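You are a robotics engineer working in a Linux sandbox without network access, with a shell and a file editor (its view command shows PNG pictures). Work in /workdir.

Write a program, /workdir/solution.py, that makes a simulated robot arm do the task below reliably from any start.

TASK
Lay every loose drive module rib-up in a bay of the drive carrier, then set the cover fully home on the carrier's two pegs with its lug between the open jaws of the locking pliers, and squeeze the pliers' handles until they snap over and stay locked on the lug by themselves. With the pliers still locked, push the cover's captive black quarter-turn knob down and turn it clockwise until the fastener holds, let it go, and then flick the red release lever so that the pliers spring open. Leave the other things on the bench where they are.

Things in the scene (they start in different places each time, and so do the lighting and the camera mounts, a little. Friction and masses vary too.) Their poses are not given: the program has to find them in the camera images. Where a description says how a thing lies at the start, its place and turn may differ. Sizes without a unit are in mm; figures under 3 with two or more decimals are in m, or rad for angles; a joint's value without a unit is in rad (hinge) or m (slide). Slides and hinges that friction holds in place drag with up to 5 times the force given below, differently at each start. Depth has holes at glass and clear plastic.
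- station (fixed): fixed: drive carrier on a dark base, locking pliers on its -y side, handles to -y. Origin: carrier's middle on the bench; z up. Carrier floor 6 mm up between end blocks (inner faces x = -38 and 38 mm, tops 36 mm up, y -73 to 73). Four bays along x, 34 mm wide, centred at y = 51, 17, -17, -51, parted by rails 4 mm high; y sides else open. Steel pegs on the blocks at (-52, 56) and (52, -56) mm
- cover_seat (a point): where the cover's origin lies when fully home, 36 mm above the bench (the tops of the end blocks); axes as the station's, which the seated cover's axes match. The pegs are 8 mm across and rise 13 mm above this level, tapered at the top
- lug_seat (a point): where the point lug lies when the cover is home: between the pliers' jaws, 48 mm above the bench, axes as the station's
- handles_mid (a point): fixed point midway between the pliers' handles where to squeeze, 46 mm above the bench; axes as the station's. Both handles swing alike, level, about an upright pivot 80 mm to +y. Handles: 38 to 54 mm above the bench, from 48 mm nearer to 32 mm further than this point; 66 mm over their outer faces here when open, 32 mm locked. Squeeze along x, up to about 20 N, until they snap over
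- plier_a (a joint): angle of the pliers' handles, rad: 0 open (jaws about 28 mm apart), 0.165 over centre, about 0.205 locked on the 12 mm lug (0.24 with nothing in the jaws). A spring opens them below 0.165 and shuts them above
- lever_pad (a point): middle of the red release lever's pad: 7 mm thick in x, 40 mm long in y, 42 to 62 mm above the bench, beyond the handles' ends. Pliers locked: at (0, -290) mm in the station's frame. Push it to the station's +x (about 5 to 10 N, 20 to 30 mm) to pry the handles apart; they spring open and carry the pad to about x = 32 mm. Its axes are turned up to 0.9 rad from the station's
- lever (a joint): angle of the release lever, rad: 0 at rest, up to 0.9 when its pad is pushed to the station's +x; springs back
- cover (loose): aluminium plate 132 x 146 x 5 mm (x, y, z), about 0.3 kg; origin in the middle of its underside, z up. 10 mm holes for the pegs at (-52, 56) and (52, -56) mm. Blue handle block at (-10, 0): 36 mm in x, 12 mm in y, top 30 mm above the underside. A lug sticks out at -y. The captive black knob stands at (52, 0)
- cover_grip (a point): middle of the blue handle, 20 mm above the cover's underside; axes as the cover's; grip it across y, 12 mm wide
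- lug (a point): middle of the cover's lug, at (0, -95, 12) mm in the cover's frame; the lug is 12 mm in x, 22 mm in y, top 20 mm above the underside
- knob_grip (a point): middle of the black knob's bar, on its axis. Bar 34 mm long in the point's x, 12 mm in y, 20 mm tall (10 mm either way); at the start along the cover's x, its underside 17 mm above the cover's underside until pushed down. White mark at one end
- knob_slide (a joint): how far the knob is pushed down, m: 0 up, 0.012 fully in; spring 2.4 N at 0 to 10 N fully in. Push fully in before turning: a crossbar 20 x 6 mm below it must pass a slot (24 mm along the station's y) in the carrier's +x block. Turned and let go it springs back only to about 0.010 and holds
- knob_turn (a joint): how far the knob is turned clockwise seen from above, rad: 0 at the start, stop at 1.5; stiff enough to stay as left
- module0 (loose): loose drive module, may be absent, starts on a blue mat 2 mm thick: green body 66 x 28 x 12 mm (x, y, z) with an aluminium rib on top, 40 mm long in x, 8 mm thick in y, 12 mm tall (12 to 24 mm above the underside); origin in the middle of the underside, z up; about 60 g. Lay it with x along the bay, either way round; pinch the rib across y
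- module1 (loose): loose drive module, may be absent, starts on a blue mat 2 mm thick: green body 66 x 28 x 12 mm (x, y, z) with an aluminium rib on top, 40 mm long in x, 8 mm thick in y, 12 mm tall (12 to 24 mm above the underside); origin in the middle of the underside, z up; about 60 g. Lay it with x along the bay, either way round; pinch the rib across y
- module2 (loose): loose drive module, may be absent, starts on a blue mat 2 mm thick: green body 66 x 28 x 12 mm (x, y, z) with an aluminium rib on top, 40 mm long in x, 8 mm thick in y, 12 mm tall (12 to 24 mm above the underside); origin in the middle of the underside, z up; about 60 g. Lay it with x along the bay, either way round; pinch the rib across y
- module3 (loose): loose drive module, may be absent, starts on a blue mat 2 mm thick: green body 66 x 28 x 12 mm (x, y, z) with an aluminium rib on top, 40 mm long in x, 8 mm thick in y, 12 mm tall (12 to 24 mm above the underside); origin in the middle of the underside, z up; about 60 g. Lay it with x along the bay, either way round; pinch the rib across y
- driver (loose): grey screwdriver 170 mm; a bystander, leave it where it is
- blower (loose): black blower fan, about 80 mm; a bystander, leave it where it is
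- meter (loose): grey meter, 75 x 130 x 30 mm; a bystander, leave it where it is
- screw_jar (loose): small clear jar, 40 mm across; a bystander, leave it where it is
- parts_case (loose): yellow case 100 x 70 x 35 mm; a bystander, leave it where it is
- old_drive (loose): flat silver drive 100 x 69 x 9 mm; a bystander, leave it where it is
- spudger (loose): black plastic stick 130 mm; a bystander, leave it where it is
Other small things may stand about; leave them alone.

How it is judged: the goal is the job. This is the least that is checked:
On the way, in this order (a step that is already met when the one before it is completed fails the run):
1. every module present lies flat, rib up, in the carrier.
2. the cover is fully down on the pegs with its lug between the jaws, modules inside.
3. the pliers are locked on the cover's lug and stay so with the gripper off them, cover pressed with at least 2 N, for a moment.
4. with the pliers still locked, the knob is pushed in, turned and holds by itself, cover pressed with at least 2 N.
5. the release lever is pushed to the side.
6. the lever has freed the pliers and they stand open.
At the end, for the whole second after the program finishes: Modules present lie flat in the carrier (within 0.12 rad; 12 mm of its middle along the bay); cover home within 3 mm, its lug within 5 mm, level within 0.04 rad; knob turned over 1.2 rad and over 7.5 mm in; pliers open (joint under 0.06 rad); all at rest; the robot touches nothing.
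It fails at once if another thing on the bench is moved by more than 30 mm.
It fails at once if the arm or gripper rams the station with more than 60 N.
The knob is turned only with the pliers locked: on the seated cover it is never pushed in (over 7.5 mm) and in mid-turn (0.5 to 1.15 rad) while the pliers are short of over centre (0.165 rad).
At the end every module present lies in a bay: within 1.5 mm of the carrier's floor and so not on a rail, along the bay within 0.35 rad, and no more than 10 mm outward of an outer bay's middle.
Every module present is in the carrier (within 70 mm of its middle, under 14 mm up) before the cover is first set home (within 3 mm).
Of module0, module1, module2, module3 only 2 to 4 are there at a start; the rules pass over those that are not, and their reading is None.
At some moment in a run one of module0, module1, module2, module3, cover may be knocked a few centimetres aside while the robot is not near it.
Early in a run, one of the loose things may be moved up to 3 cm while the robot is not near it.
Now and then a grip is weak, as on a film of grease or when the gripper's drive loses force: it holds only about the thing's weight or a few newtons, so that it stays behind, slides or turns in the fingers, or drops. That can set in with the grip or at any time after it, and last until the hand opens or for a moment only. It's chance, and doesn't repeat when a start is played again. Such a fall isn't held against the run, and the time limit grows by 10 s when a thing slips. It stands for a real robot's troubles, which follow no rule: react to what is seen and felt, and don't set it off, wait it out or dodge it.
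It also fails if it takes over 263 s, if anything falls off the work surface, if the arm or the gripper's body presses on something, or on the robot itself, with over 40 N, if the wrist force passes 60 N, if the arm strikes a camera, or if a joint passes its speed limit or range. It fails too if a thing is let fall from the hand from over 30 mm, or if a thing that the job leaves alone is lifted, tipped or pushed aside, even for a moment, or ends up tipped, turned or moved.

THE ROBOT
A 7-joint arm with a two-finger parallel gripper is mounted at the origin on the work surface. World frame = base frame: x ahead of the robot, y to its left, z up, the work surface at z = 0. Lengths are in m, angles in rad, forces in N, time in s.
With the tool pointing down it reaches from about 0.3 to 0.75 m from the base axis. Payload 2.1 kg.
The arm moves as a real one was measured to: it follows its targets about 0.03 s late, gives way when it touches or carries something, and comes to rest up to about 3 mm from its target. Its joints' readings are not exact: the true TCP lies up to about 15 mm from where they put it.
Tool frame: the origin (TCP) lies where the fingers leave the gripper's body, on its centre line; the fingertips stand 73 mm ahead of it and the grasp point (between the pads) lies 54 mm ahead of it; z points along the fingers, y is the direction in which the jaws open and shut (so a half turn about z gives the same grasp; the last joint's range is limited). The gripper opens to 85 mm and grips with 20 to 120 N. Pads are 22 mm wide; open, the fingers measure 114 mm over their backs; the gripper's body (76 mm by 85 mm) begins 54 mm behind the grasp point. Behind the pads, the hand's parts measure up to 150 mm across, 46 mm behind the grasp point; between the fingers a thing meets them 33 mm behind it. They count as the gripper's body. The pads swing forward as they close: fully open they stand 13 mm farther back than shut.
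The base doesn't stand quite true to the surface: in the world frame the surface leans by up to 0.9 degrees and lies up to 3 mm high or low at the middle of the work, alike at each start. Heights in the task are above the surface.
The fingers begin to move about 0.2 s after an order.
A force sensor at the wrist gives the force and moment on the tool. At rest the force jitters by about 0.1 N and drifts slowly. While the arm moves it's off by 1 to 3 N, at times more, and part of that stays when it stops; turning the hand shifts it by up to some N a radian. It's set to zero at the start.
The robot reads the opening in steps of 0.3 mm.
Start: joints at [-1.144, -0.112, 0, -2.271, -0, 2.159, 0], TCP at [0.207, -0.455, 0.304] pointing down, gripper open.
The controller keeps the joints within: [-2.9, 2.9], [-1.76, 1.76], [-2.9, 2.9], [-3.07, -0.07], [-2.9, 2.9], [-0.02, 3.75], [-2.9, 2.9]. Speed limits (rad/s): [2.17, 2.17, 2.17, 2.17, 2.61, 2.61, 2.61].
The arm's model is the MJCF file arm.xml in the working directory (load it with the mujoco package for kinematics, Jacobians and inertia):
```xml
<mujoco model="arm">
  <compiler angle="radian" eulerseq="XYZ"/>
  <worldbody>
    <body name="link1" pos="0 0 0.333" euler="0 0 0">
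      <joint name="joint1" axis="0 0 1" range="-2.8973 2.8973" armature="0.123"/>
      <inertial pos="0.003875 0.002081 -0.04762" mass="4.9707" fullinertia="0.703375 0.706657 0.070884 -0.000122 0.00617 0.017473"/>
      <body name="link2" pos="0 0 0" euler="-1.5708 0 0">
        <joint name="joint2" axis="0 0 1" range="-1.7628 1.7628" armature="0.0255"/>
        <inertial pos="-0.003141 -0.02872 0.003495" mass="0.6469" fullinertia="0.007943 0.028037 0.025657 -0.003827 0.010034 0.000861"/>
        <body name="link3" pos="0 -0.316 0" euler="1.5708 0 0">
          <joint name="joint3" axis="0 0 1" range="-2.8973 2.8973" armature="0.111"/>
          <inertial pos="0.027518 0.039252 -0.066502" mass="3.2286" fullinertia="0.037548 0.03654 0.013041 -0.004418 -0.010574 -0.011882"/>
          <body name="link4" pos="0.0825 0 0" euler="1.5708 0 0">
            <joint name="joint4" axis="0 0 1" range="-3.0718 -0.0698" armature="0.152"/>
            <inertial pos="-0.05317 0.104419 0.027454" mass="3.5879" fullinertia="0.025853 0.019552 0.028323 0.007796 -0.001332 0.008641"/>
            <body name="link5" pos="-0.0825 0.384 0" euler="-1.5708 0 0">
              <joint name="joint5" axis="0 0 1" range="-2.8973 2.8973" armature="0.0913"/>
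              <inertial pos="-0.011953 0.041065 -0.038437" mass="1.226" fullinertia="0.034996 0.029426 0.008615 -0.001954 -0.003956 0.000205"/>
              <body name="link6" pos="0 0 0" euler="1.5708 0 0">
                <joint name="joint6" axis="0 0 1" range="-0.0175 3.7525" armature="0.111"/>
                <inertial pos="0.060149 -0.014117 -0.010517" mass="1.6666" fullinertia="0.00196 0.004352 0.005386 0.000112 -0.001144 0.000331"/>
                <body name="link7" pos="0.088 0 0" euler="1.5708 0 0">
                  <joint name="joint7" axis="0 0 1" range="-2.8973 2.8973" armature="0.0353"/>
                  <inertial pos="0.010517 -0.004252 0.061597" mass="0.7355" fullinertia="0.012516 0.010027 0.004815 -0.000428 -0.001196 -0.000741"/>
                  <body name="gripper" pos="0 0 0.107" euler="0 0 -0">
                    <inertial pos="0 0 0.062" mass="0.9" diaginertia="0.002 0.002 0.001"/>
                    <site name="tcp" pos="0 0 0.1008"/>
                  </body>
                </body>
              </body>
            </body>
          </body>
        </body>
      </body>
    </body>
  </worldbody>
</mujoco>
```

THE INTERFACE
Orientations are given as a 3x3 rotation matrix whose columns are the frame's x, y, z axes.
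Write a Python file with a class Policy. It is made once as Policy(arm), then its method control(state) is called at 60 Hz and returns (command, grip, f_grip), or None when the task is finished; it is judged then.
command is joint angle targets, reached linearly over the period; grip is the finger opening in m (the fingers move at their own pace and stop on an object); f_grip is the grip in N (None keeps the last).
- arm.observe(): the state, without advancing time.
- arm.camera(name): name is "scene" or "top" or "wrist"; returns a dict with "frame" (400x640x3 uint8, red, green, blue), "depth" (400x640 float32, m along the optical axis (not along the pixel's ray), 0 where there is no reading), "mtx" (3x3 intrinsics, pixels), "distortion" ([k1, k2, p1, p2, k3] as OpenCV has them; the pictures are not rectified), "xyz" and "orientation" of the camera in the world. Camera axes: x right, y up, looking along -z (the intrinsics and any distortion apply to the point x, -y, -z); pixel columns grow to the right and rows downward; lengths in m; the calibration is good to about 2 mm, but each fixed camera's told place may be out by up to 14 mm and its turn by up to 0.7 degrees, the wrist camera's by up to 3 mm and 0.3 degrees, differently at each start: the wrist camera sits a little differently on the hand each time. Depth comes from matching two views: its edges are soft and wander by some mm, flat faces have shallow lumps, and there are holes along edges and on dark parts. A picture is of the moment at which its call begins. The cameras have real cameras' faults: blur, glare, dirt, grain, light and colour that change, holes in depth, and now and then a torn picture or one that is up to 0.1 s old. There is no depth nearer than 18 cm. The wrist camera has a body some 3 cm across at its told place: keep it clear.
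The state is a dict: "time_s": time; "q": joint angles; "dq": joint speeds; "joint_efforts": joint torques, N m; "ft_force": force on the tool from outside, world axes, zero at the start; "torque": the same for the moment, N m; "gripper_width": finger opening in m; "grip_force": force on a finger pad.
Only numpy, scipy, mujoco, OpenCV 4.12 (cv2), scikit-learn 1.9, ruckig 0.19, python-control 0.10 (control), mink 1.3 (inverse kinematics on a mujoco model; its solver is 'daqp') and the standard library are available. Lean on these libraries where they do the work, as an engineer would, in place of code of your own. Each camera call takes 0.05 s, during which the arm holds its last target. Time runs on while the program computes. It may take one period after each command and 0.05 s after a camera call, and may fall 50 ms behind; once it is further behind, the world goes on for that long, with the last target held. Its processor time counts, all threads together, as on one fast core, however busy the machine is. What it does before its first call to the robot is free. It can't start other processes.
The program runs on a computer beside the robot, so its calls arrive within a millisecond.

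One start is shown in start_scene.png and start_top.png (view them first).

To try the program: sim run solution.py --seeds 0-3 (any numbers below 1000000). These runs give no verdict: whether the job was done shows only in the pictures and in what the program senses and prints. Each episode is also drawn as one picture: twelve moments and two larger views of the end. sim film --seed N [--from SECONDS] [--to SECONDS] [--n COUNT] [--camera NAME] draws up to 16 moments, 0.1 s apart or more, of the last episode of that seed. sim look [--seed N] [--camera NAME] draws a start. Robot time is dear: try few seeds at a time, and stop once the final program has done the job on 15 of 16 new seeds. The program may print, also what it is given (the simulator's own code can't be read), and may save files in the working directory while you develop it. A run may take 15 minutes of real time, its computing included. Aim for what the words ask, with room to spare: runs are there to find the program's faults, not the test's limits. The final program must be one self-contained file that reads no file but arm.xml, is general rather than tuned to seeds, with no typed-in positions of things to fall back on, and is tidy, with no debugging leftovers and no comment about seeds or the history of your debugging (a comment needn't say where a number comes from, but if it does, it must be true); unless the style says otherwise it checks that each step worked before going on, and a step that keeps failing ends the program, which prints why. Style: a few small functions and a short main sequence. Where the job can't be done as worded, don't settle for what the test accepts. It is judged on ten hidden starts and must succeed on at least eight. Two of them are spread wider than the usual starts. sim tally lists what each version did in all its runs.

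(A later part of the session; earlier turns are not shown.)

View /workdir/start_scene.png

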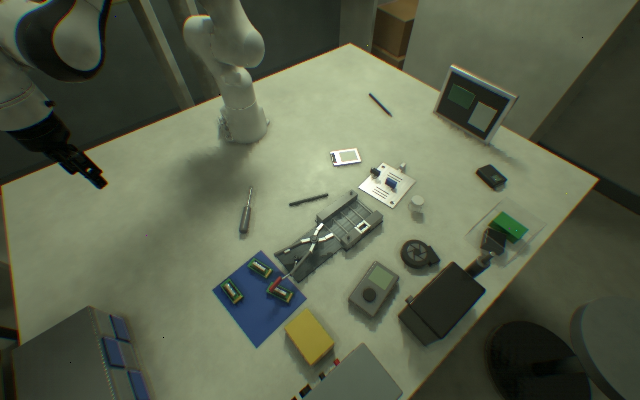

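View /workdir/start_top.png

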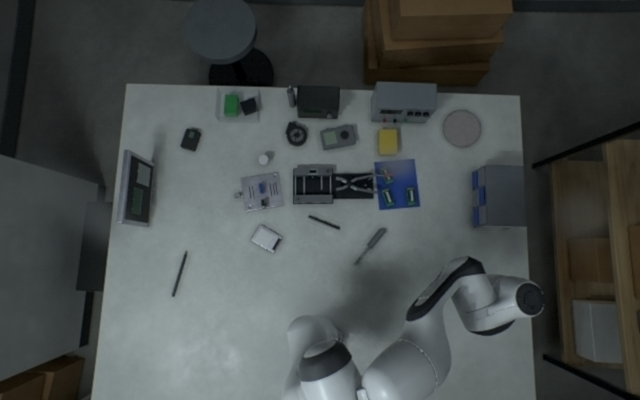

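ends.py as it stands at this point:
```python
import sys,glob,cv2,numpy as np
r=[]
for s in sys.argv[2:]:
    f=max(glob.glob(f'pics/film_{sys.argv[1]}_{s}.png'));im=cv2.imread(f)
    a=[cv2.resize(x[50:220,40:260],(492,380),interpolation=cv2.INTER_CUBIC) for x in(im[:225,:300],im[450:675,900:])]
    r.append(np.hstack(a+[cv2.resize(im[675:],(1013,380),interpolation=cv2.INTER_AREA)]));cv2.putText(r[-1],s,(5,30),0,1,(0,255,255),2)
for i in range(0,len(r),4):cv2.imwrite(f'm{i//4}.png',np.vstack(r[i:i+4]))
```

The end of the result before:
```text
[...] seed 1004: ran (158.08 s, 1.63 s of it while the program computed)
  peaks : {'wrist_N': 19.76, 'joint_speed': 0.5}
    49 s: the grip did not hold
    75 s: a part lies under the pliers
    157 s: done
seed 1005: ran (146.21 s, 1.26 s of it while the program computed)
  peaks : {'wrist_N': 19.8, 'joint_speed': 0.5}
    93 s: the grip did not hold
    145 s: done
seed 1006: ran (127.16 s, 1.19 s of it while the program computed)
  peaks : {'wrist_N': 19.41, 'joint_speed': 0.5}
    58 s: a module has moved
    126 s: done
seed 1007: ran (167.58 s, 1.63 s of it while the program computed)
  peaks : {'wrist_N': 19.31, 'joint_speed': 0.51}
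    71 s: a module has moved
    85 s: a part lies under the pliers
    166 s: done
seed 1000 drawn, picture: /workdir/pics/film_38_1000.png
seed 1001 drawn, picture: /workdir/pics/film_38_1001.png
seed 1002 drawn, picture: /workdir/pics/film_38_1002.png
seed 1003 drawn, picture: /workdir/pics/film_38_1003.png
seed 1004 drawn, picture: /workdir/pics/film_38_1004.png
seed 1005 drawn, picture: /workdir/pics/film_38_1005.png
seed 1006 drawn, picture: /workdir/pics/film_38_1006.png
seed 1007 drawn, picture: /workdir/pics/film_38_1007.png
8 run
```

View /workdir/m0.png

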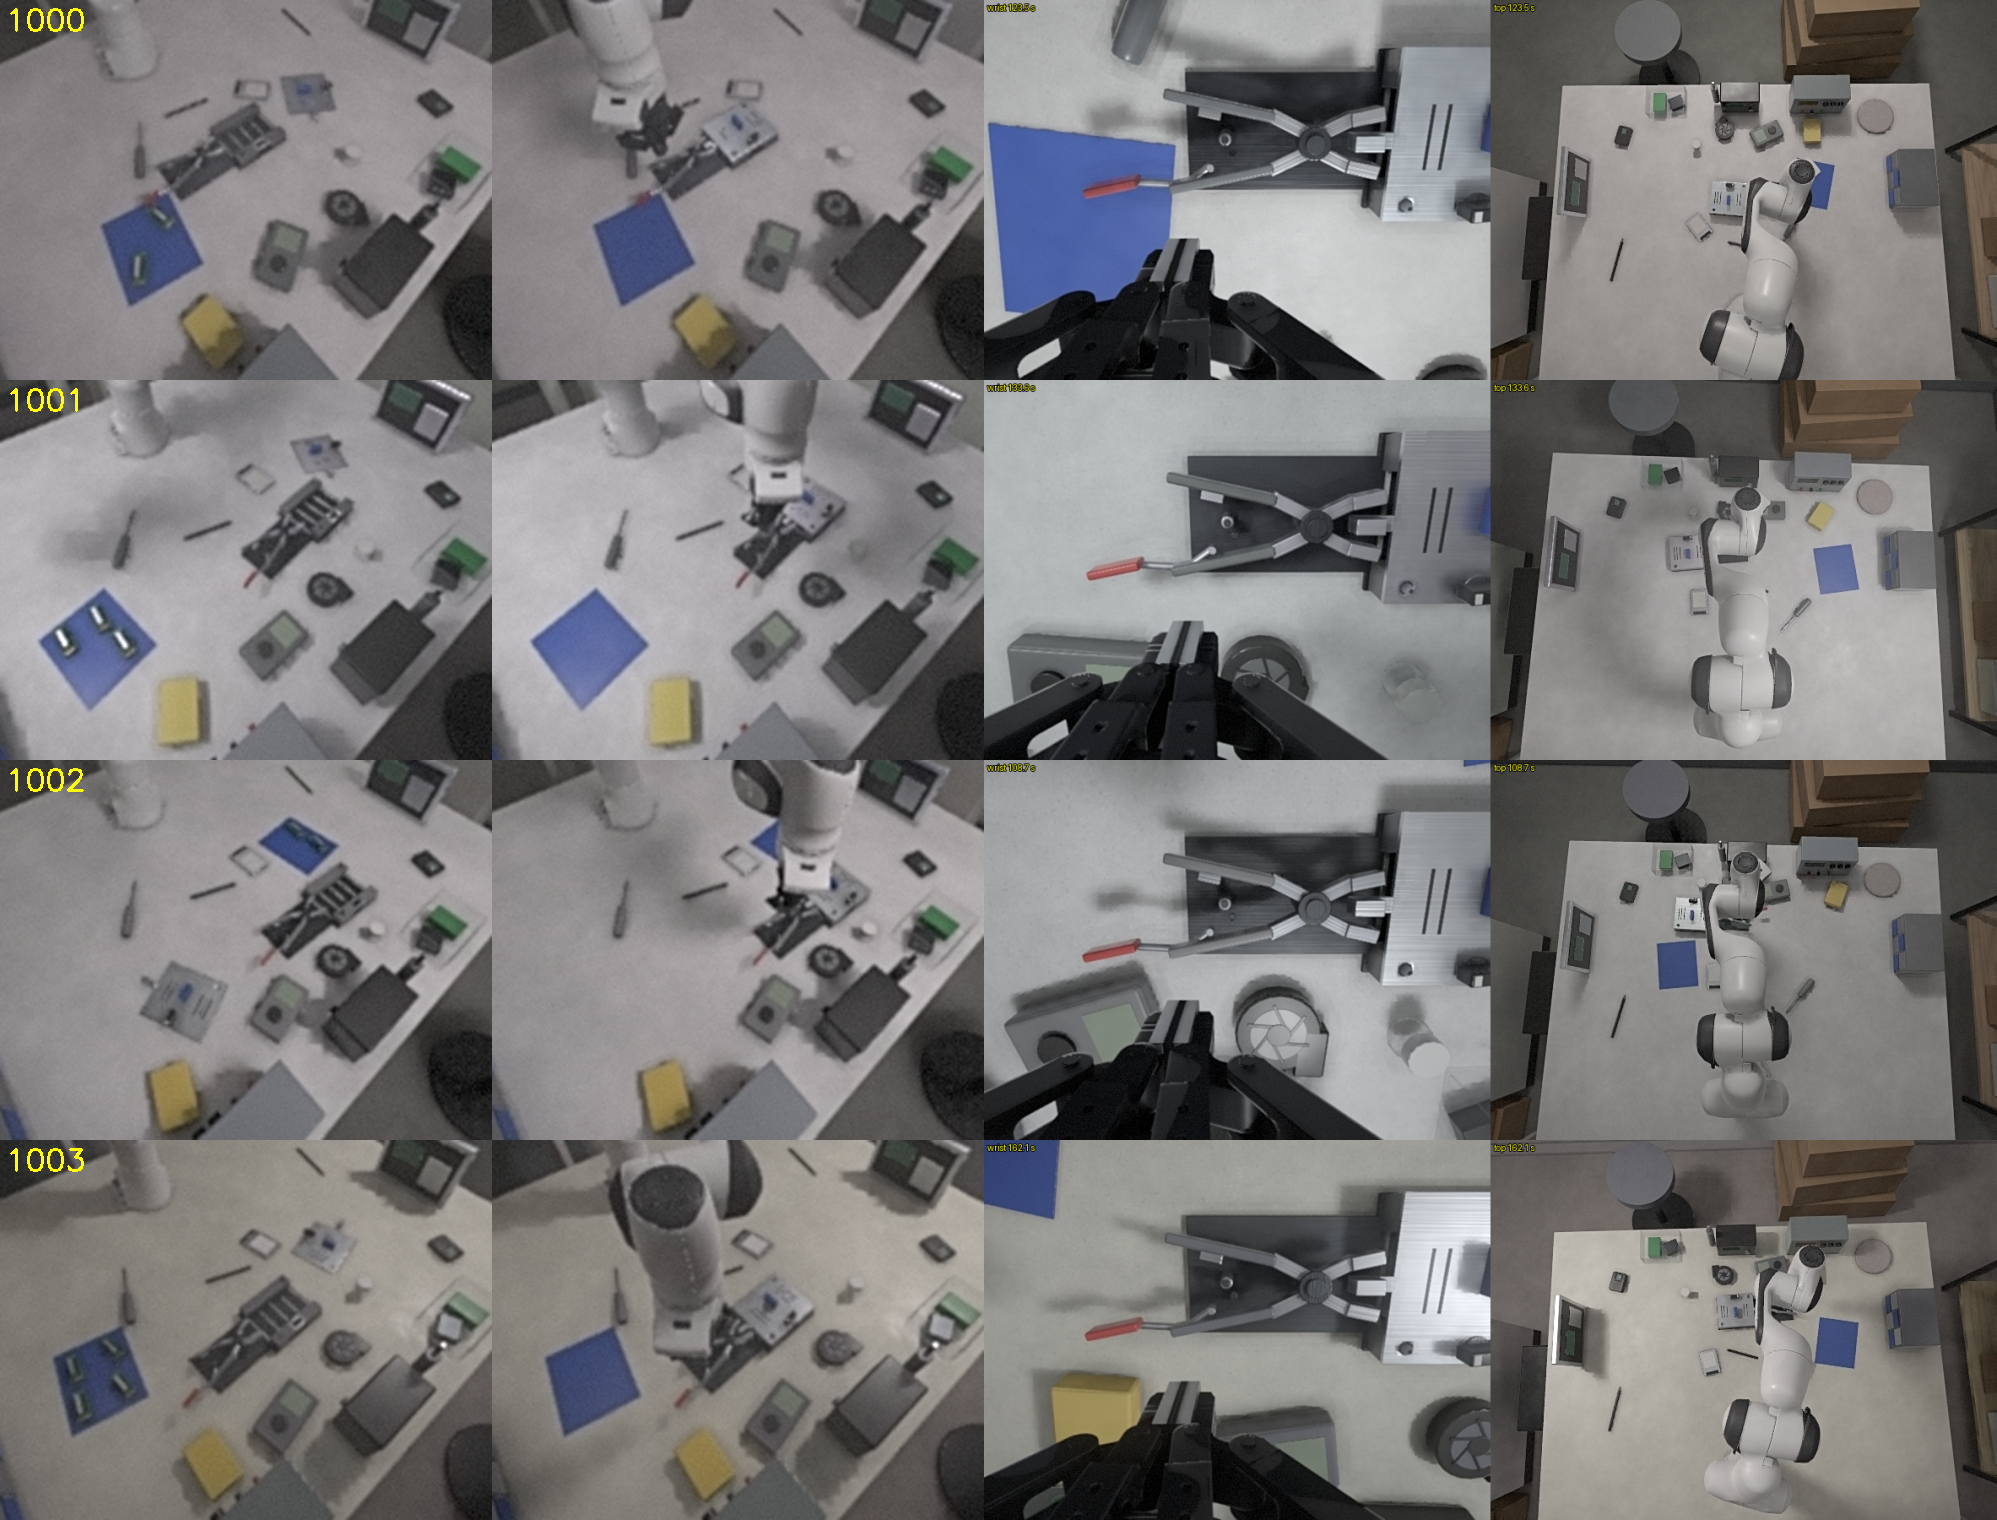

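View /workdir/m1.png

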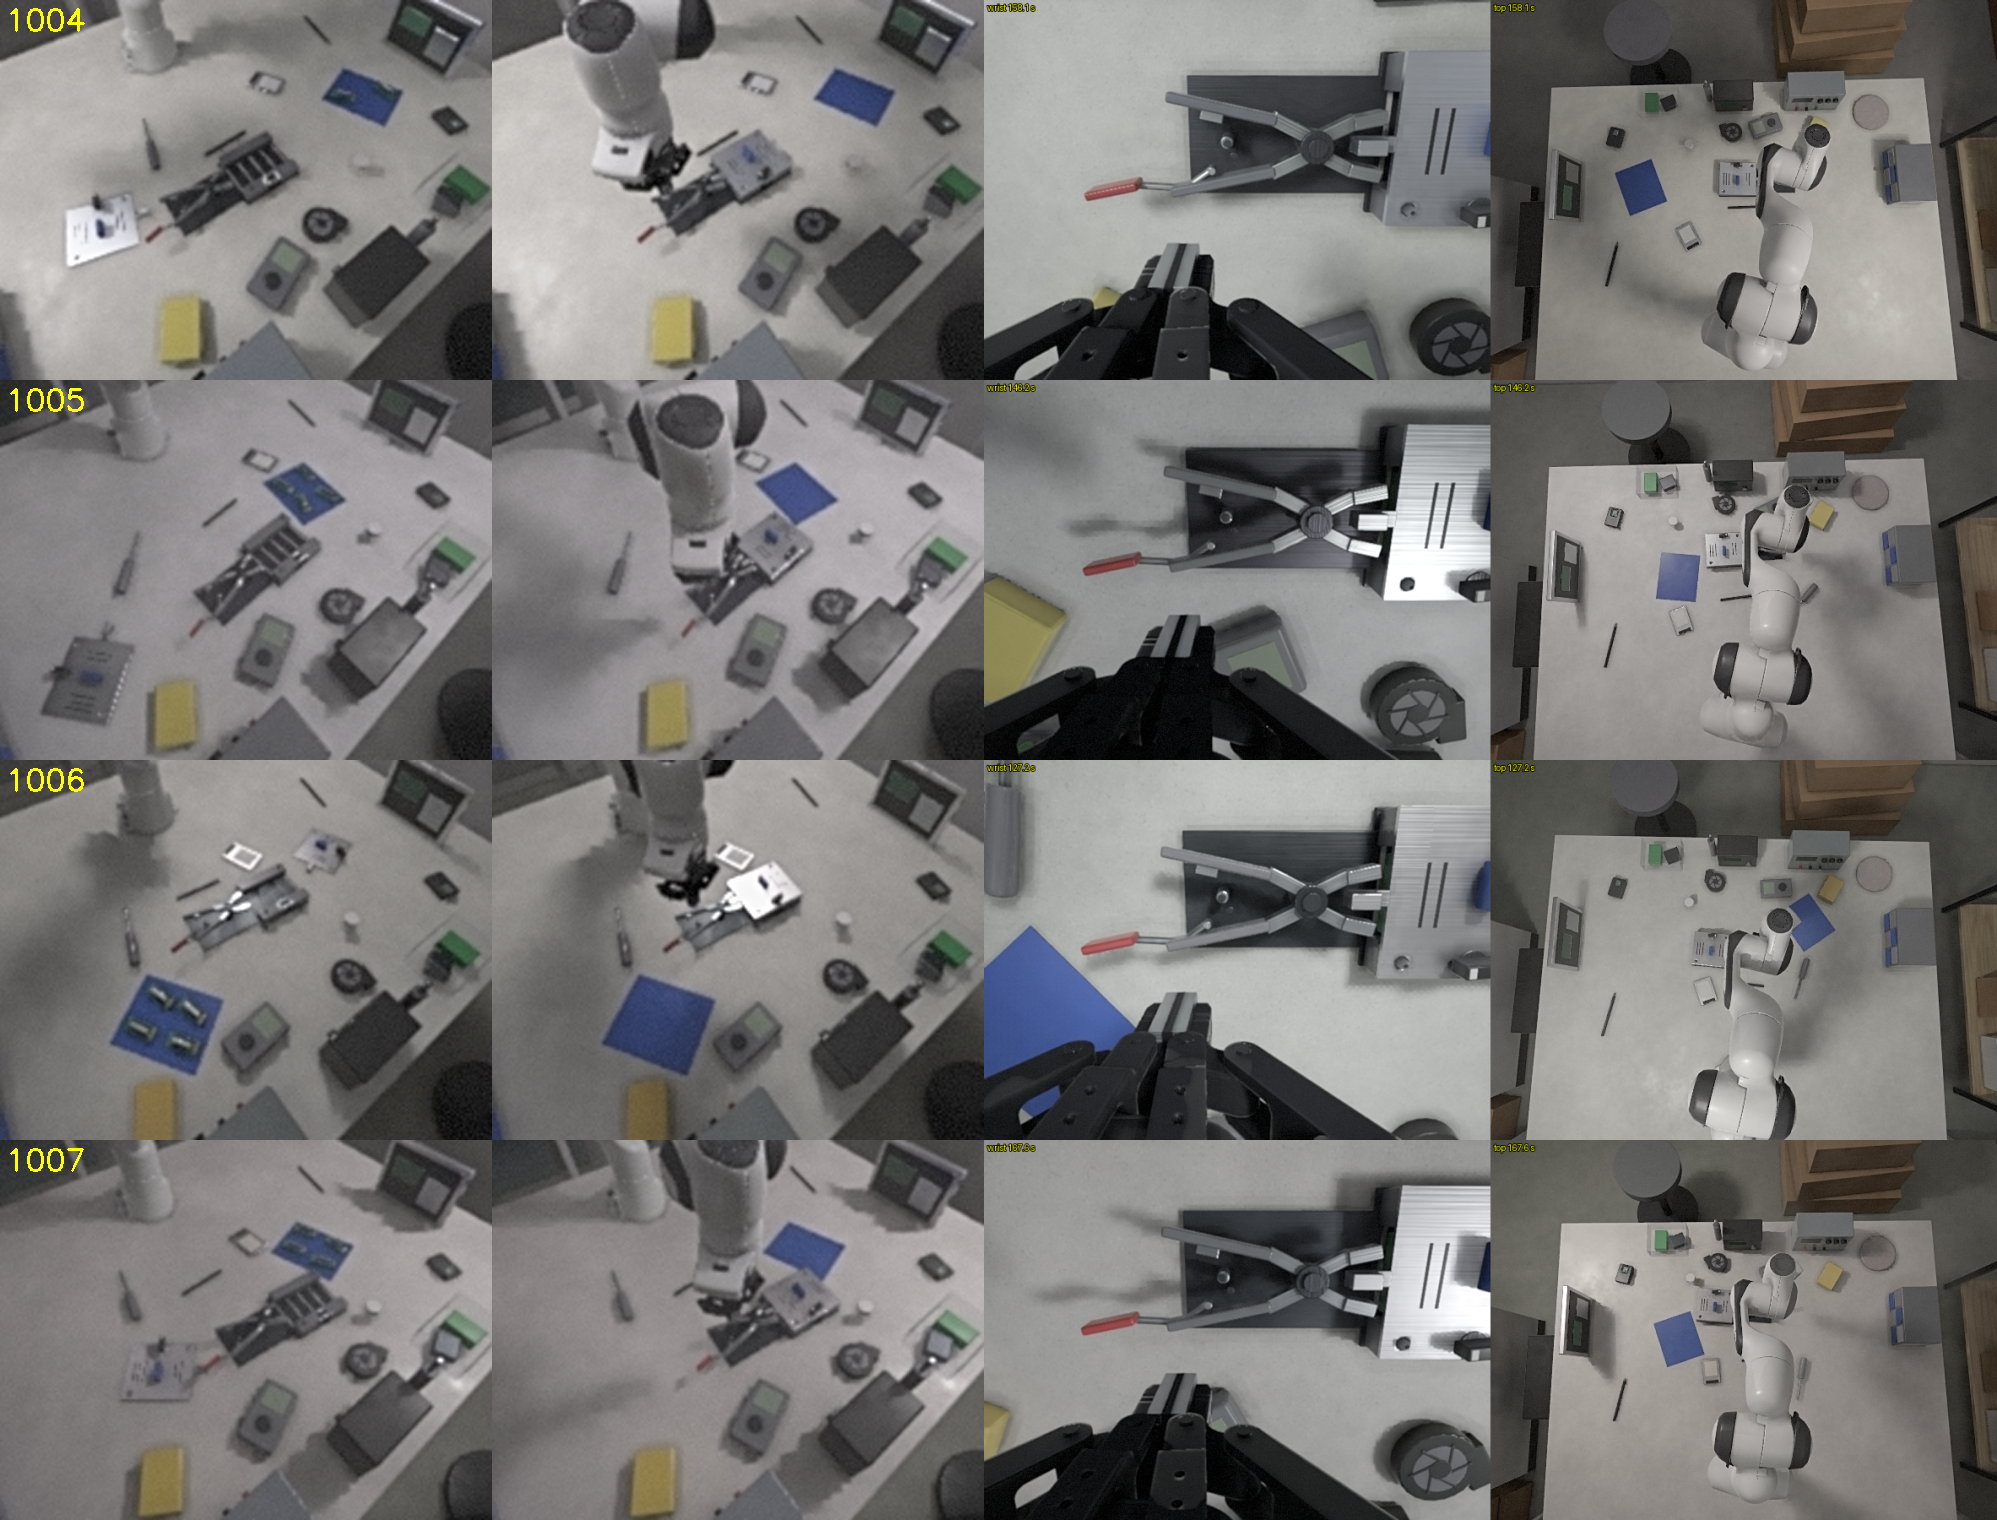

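```bash
cd /workdir; sim run solution.py --seeds 1008-1015 | tee f3.txt | grep -v printed | sed 's/(forces.*limit)//'; python ends.py '*' 1008 1009 101{0..5}; md5sum solution.py; sim tally
```

View /workdir/m0.png

View /workdir/m1.png

```text
seed 1008: ran (135.23 s, 1.95 s of it while the program computed)
  peaks : {'wrist_N': 19.87, 'joint_speed': 0.62}
    44 s: a module has moved
    134 s: done
seed 1009: ran (126.52 s, 1.82 s of it while the program computed)
  peaks : {'wrist_N': 16.56, 'joint_speed': 0.55}
    44 s: a module has moved
    57 s: a module has moved
    71 s: a module has moved
    125 s: done
seed 1010: ran (127.53 s, 1.82 s of it while the program computed)
  peaks : {'wrist_N': 20.15, 'joint_speed': 0.49}
    72 s: a module has moved
    126 s: done
seed 1011: ran (127.37 s, 1.75 s of it while the program computed)
  peaks : {'wrist_N': 19.49, 'joint_speed': 0.52}
    31 s: a module has moved
    58 s: a module has moved
    126 s: done
seed 1012: ran (154.04 s, 1.62 s of it while the program computed)
  peaks : {'wrist_N': 19.96, 'joint_speed': 0.5}
    59 s: a module has moved
    94 s: the part was dropped on the way
    153 s: done
seed 1013: ran (128.87 s, 1.6 s of it while the program computed)
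  peaks : {'wrist_N': 18.96, 'joint_speed': 0.47}
    45 s: a module has moved
    128 s: done
seed 1014: ran (124.03 s, 1.92 s of it while the program computed)
  peaks : {'wrist_N': 19.21, 'joint_speed': 0.47}
    123 s: done
seed 1015: ran (133.36 s, 1.71 s of it while the program computed)
  peaks : {'wrist_N': 19.35, 'joint_speed': 0.49}
    50 s: the grip did not hold
    132 s: done
seed 1008 drawn, picture: /workdir/pics/film_46_1008.png
seed 1009 drawn, picture: /workdir/pics/film_46_1009.png
seed 1010 drawn, picture: /workdir/pics/film_46_1010.png
seed 1011 drawn, picture: /workdir/pics/film_46_1011.png
seed 1012 drawn, picture: /workdir/pics/film_46_1012.png
seed 1013 drawn, picture: /workdir/pics/film_46_1013.png
seed 1014 drawn, picture: /workdir/pics/film_46_1014.png
seed 1015 drawn, picture: /workdir/pics/film_46_1015.png
8 run
069c18197aea11b6a28fa8f989eea48b  solution.py
version 1, p0.py: 1 runs, on seeds 0; peak wrist force 0 N, highest fall 0 mm, largest shift of a thing to be left alone 0 mm
version 2, p1.py: 1 runs, on seeds 0; peak wrist force 2 N, highest fall 0 mm, largest shift of a thing to be left alone 0 mm
version 3, dev.py: 1 runs, on seeds 0; peak wrist force 26 N, highest fall 0 mm, largest shift of a thing to be left alone 0 mm
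version 4, dev.py: 4 runs, on seeds 1-4; peak wrist force 20 N, highest fall 0 mm, largest shift of a thing to be left alone 0 mm
version 5, dev.py: 6 runs, on seeds 5-10; peak wrist force 20 N, highest fall 0 mm, largest shift of a thing to be left alone 4 mm
version 6, faults.py: 4 runs, on seeds 11-14; peak wrist force 20 N, highest fall 50 mm, largest shift of a thing to be left alone 0 mm
version 7, faults.py: 1 runs, on seeds 9; peak wrist force 22 N, highest fall 0 mm, largest shift of a thing to be left alone 4 mm
version 8, solution.py: 8 runs, on seeds 100-107; peak wrist force 37 N, highest fall 25 mm, largest shift of a thing to be left alone 8 mm
version 9, faults.py: 1 runs, on seeds 273; peak wrist force 20 N, highest fall 0 mm, largest shift of a thing to be left alone 0 mm
version 10, dev.py: 3 runs, on seeds 100,233,293; peak wrist force 20 N, highest fall 0 mm, largest shift of a thing to be left alone 0 mm
version 11, solution.py as it stands: 16 runs, on seeds 1000-1015; peak wrist force 20 N, highest fall 17 mm, largest shift of a thing to be left alone 0 mm
```

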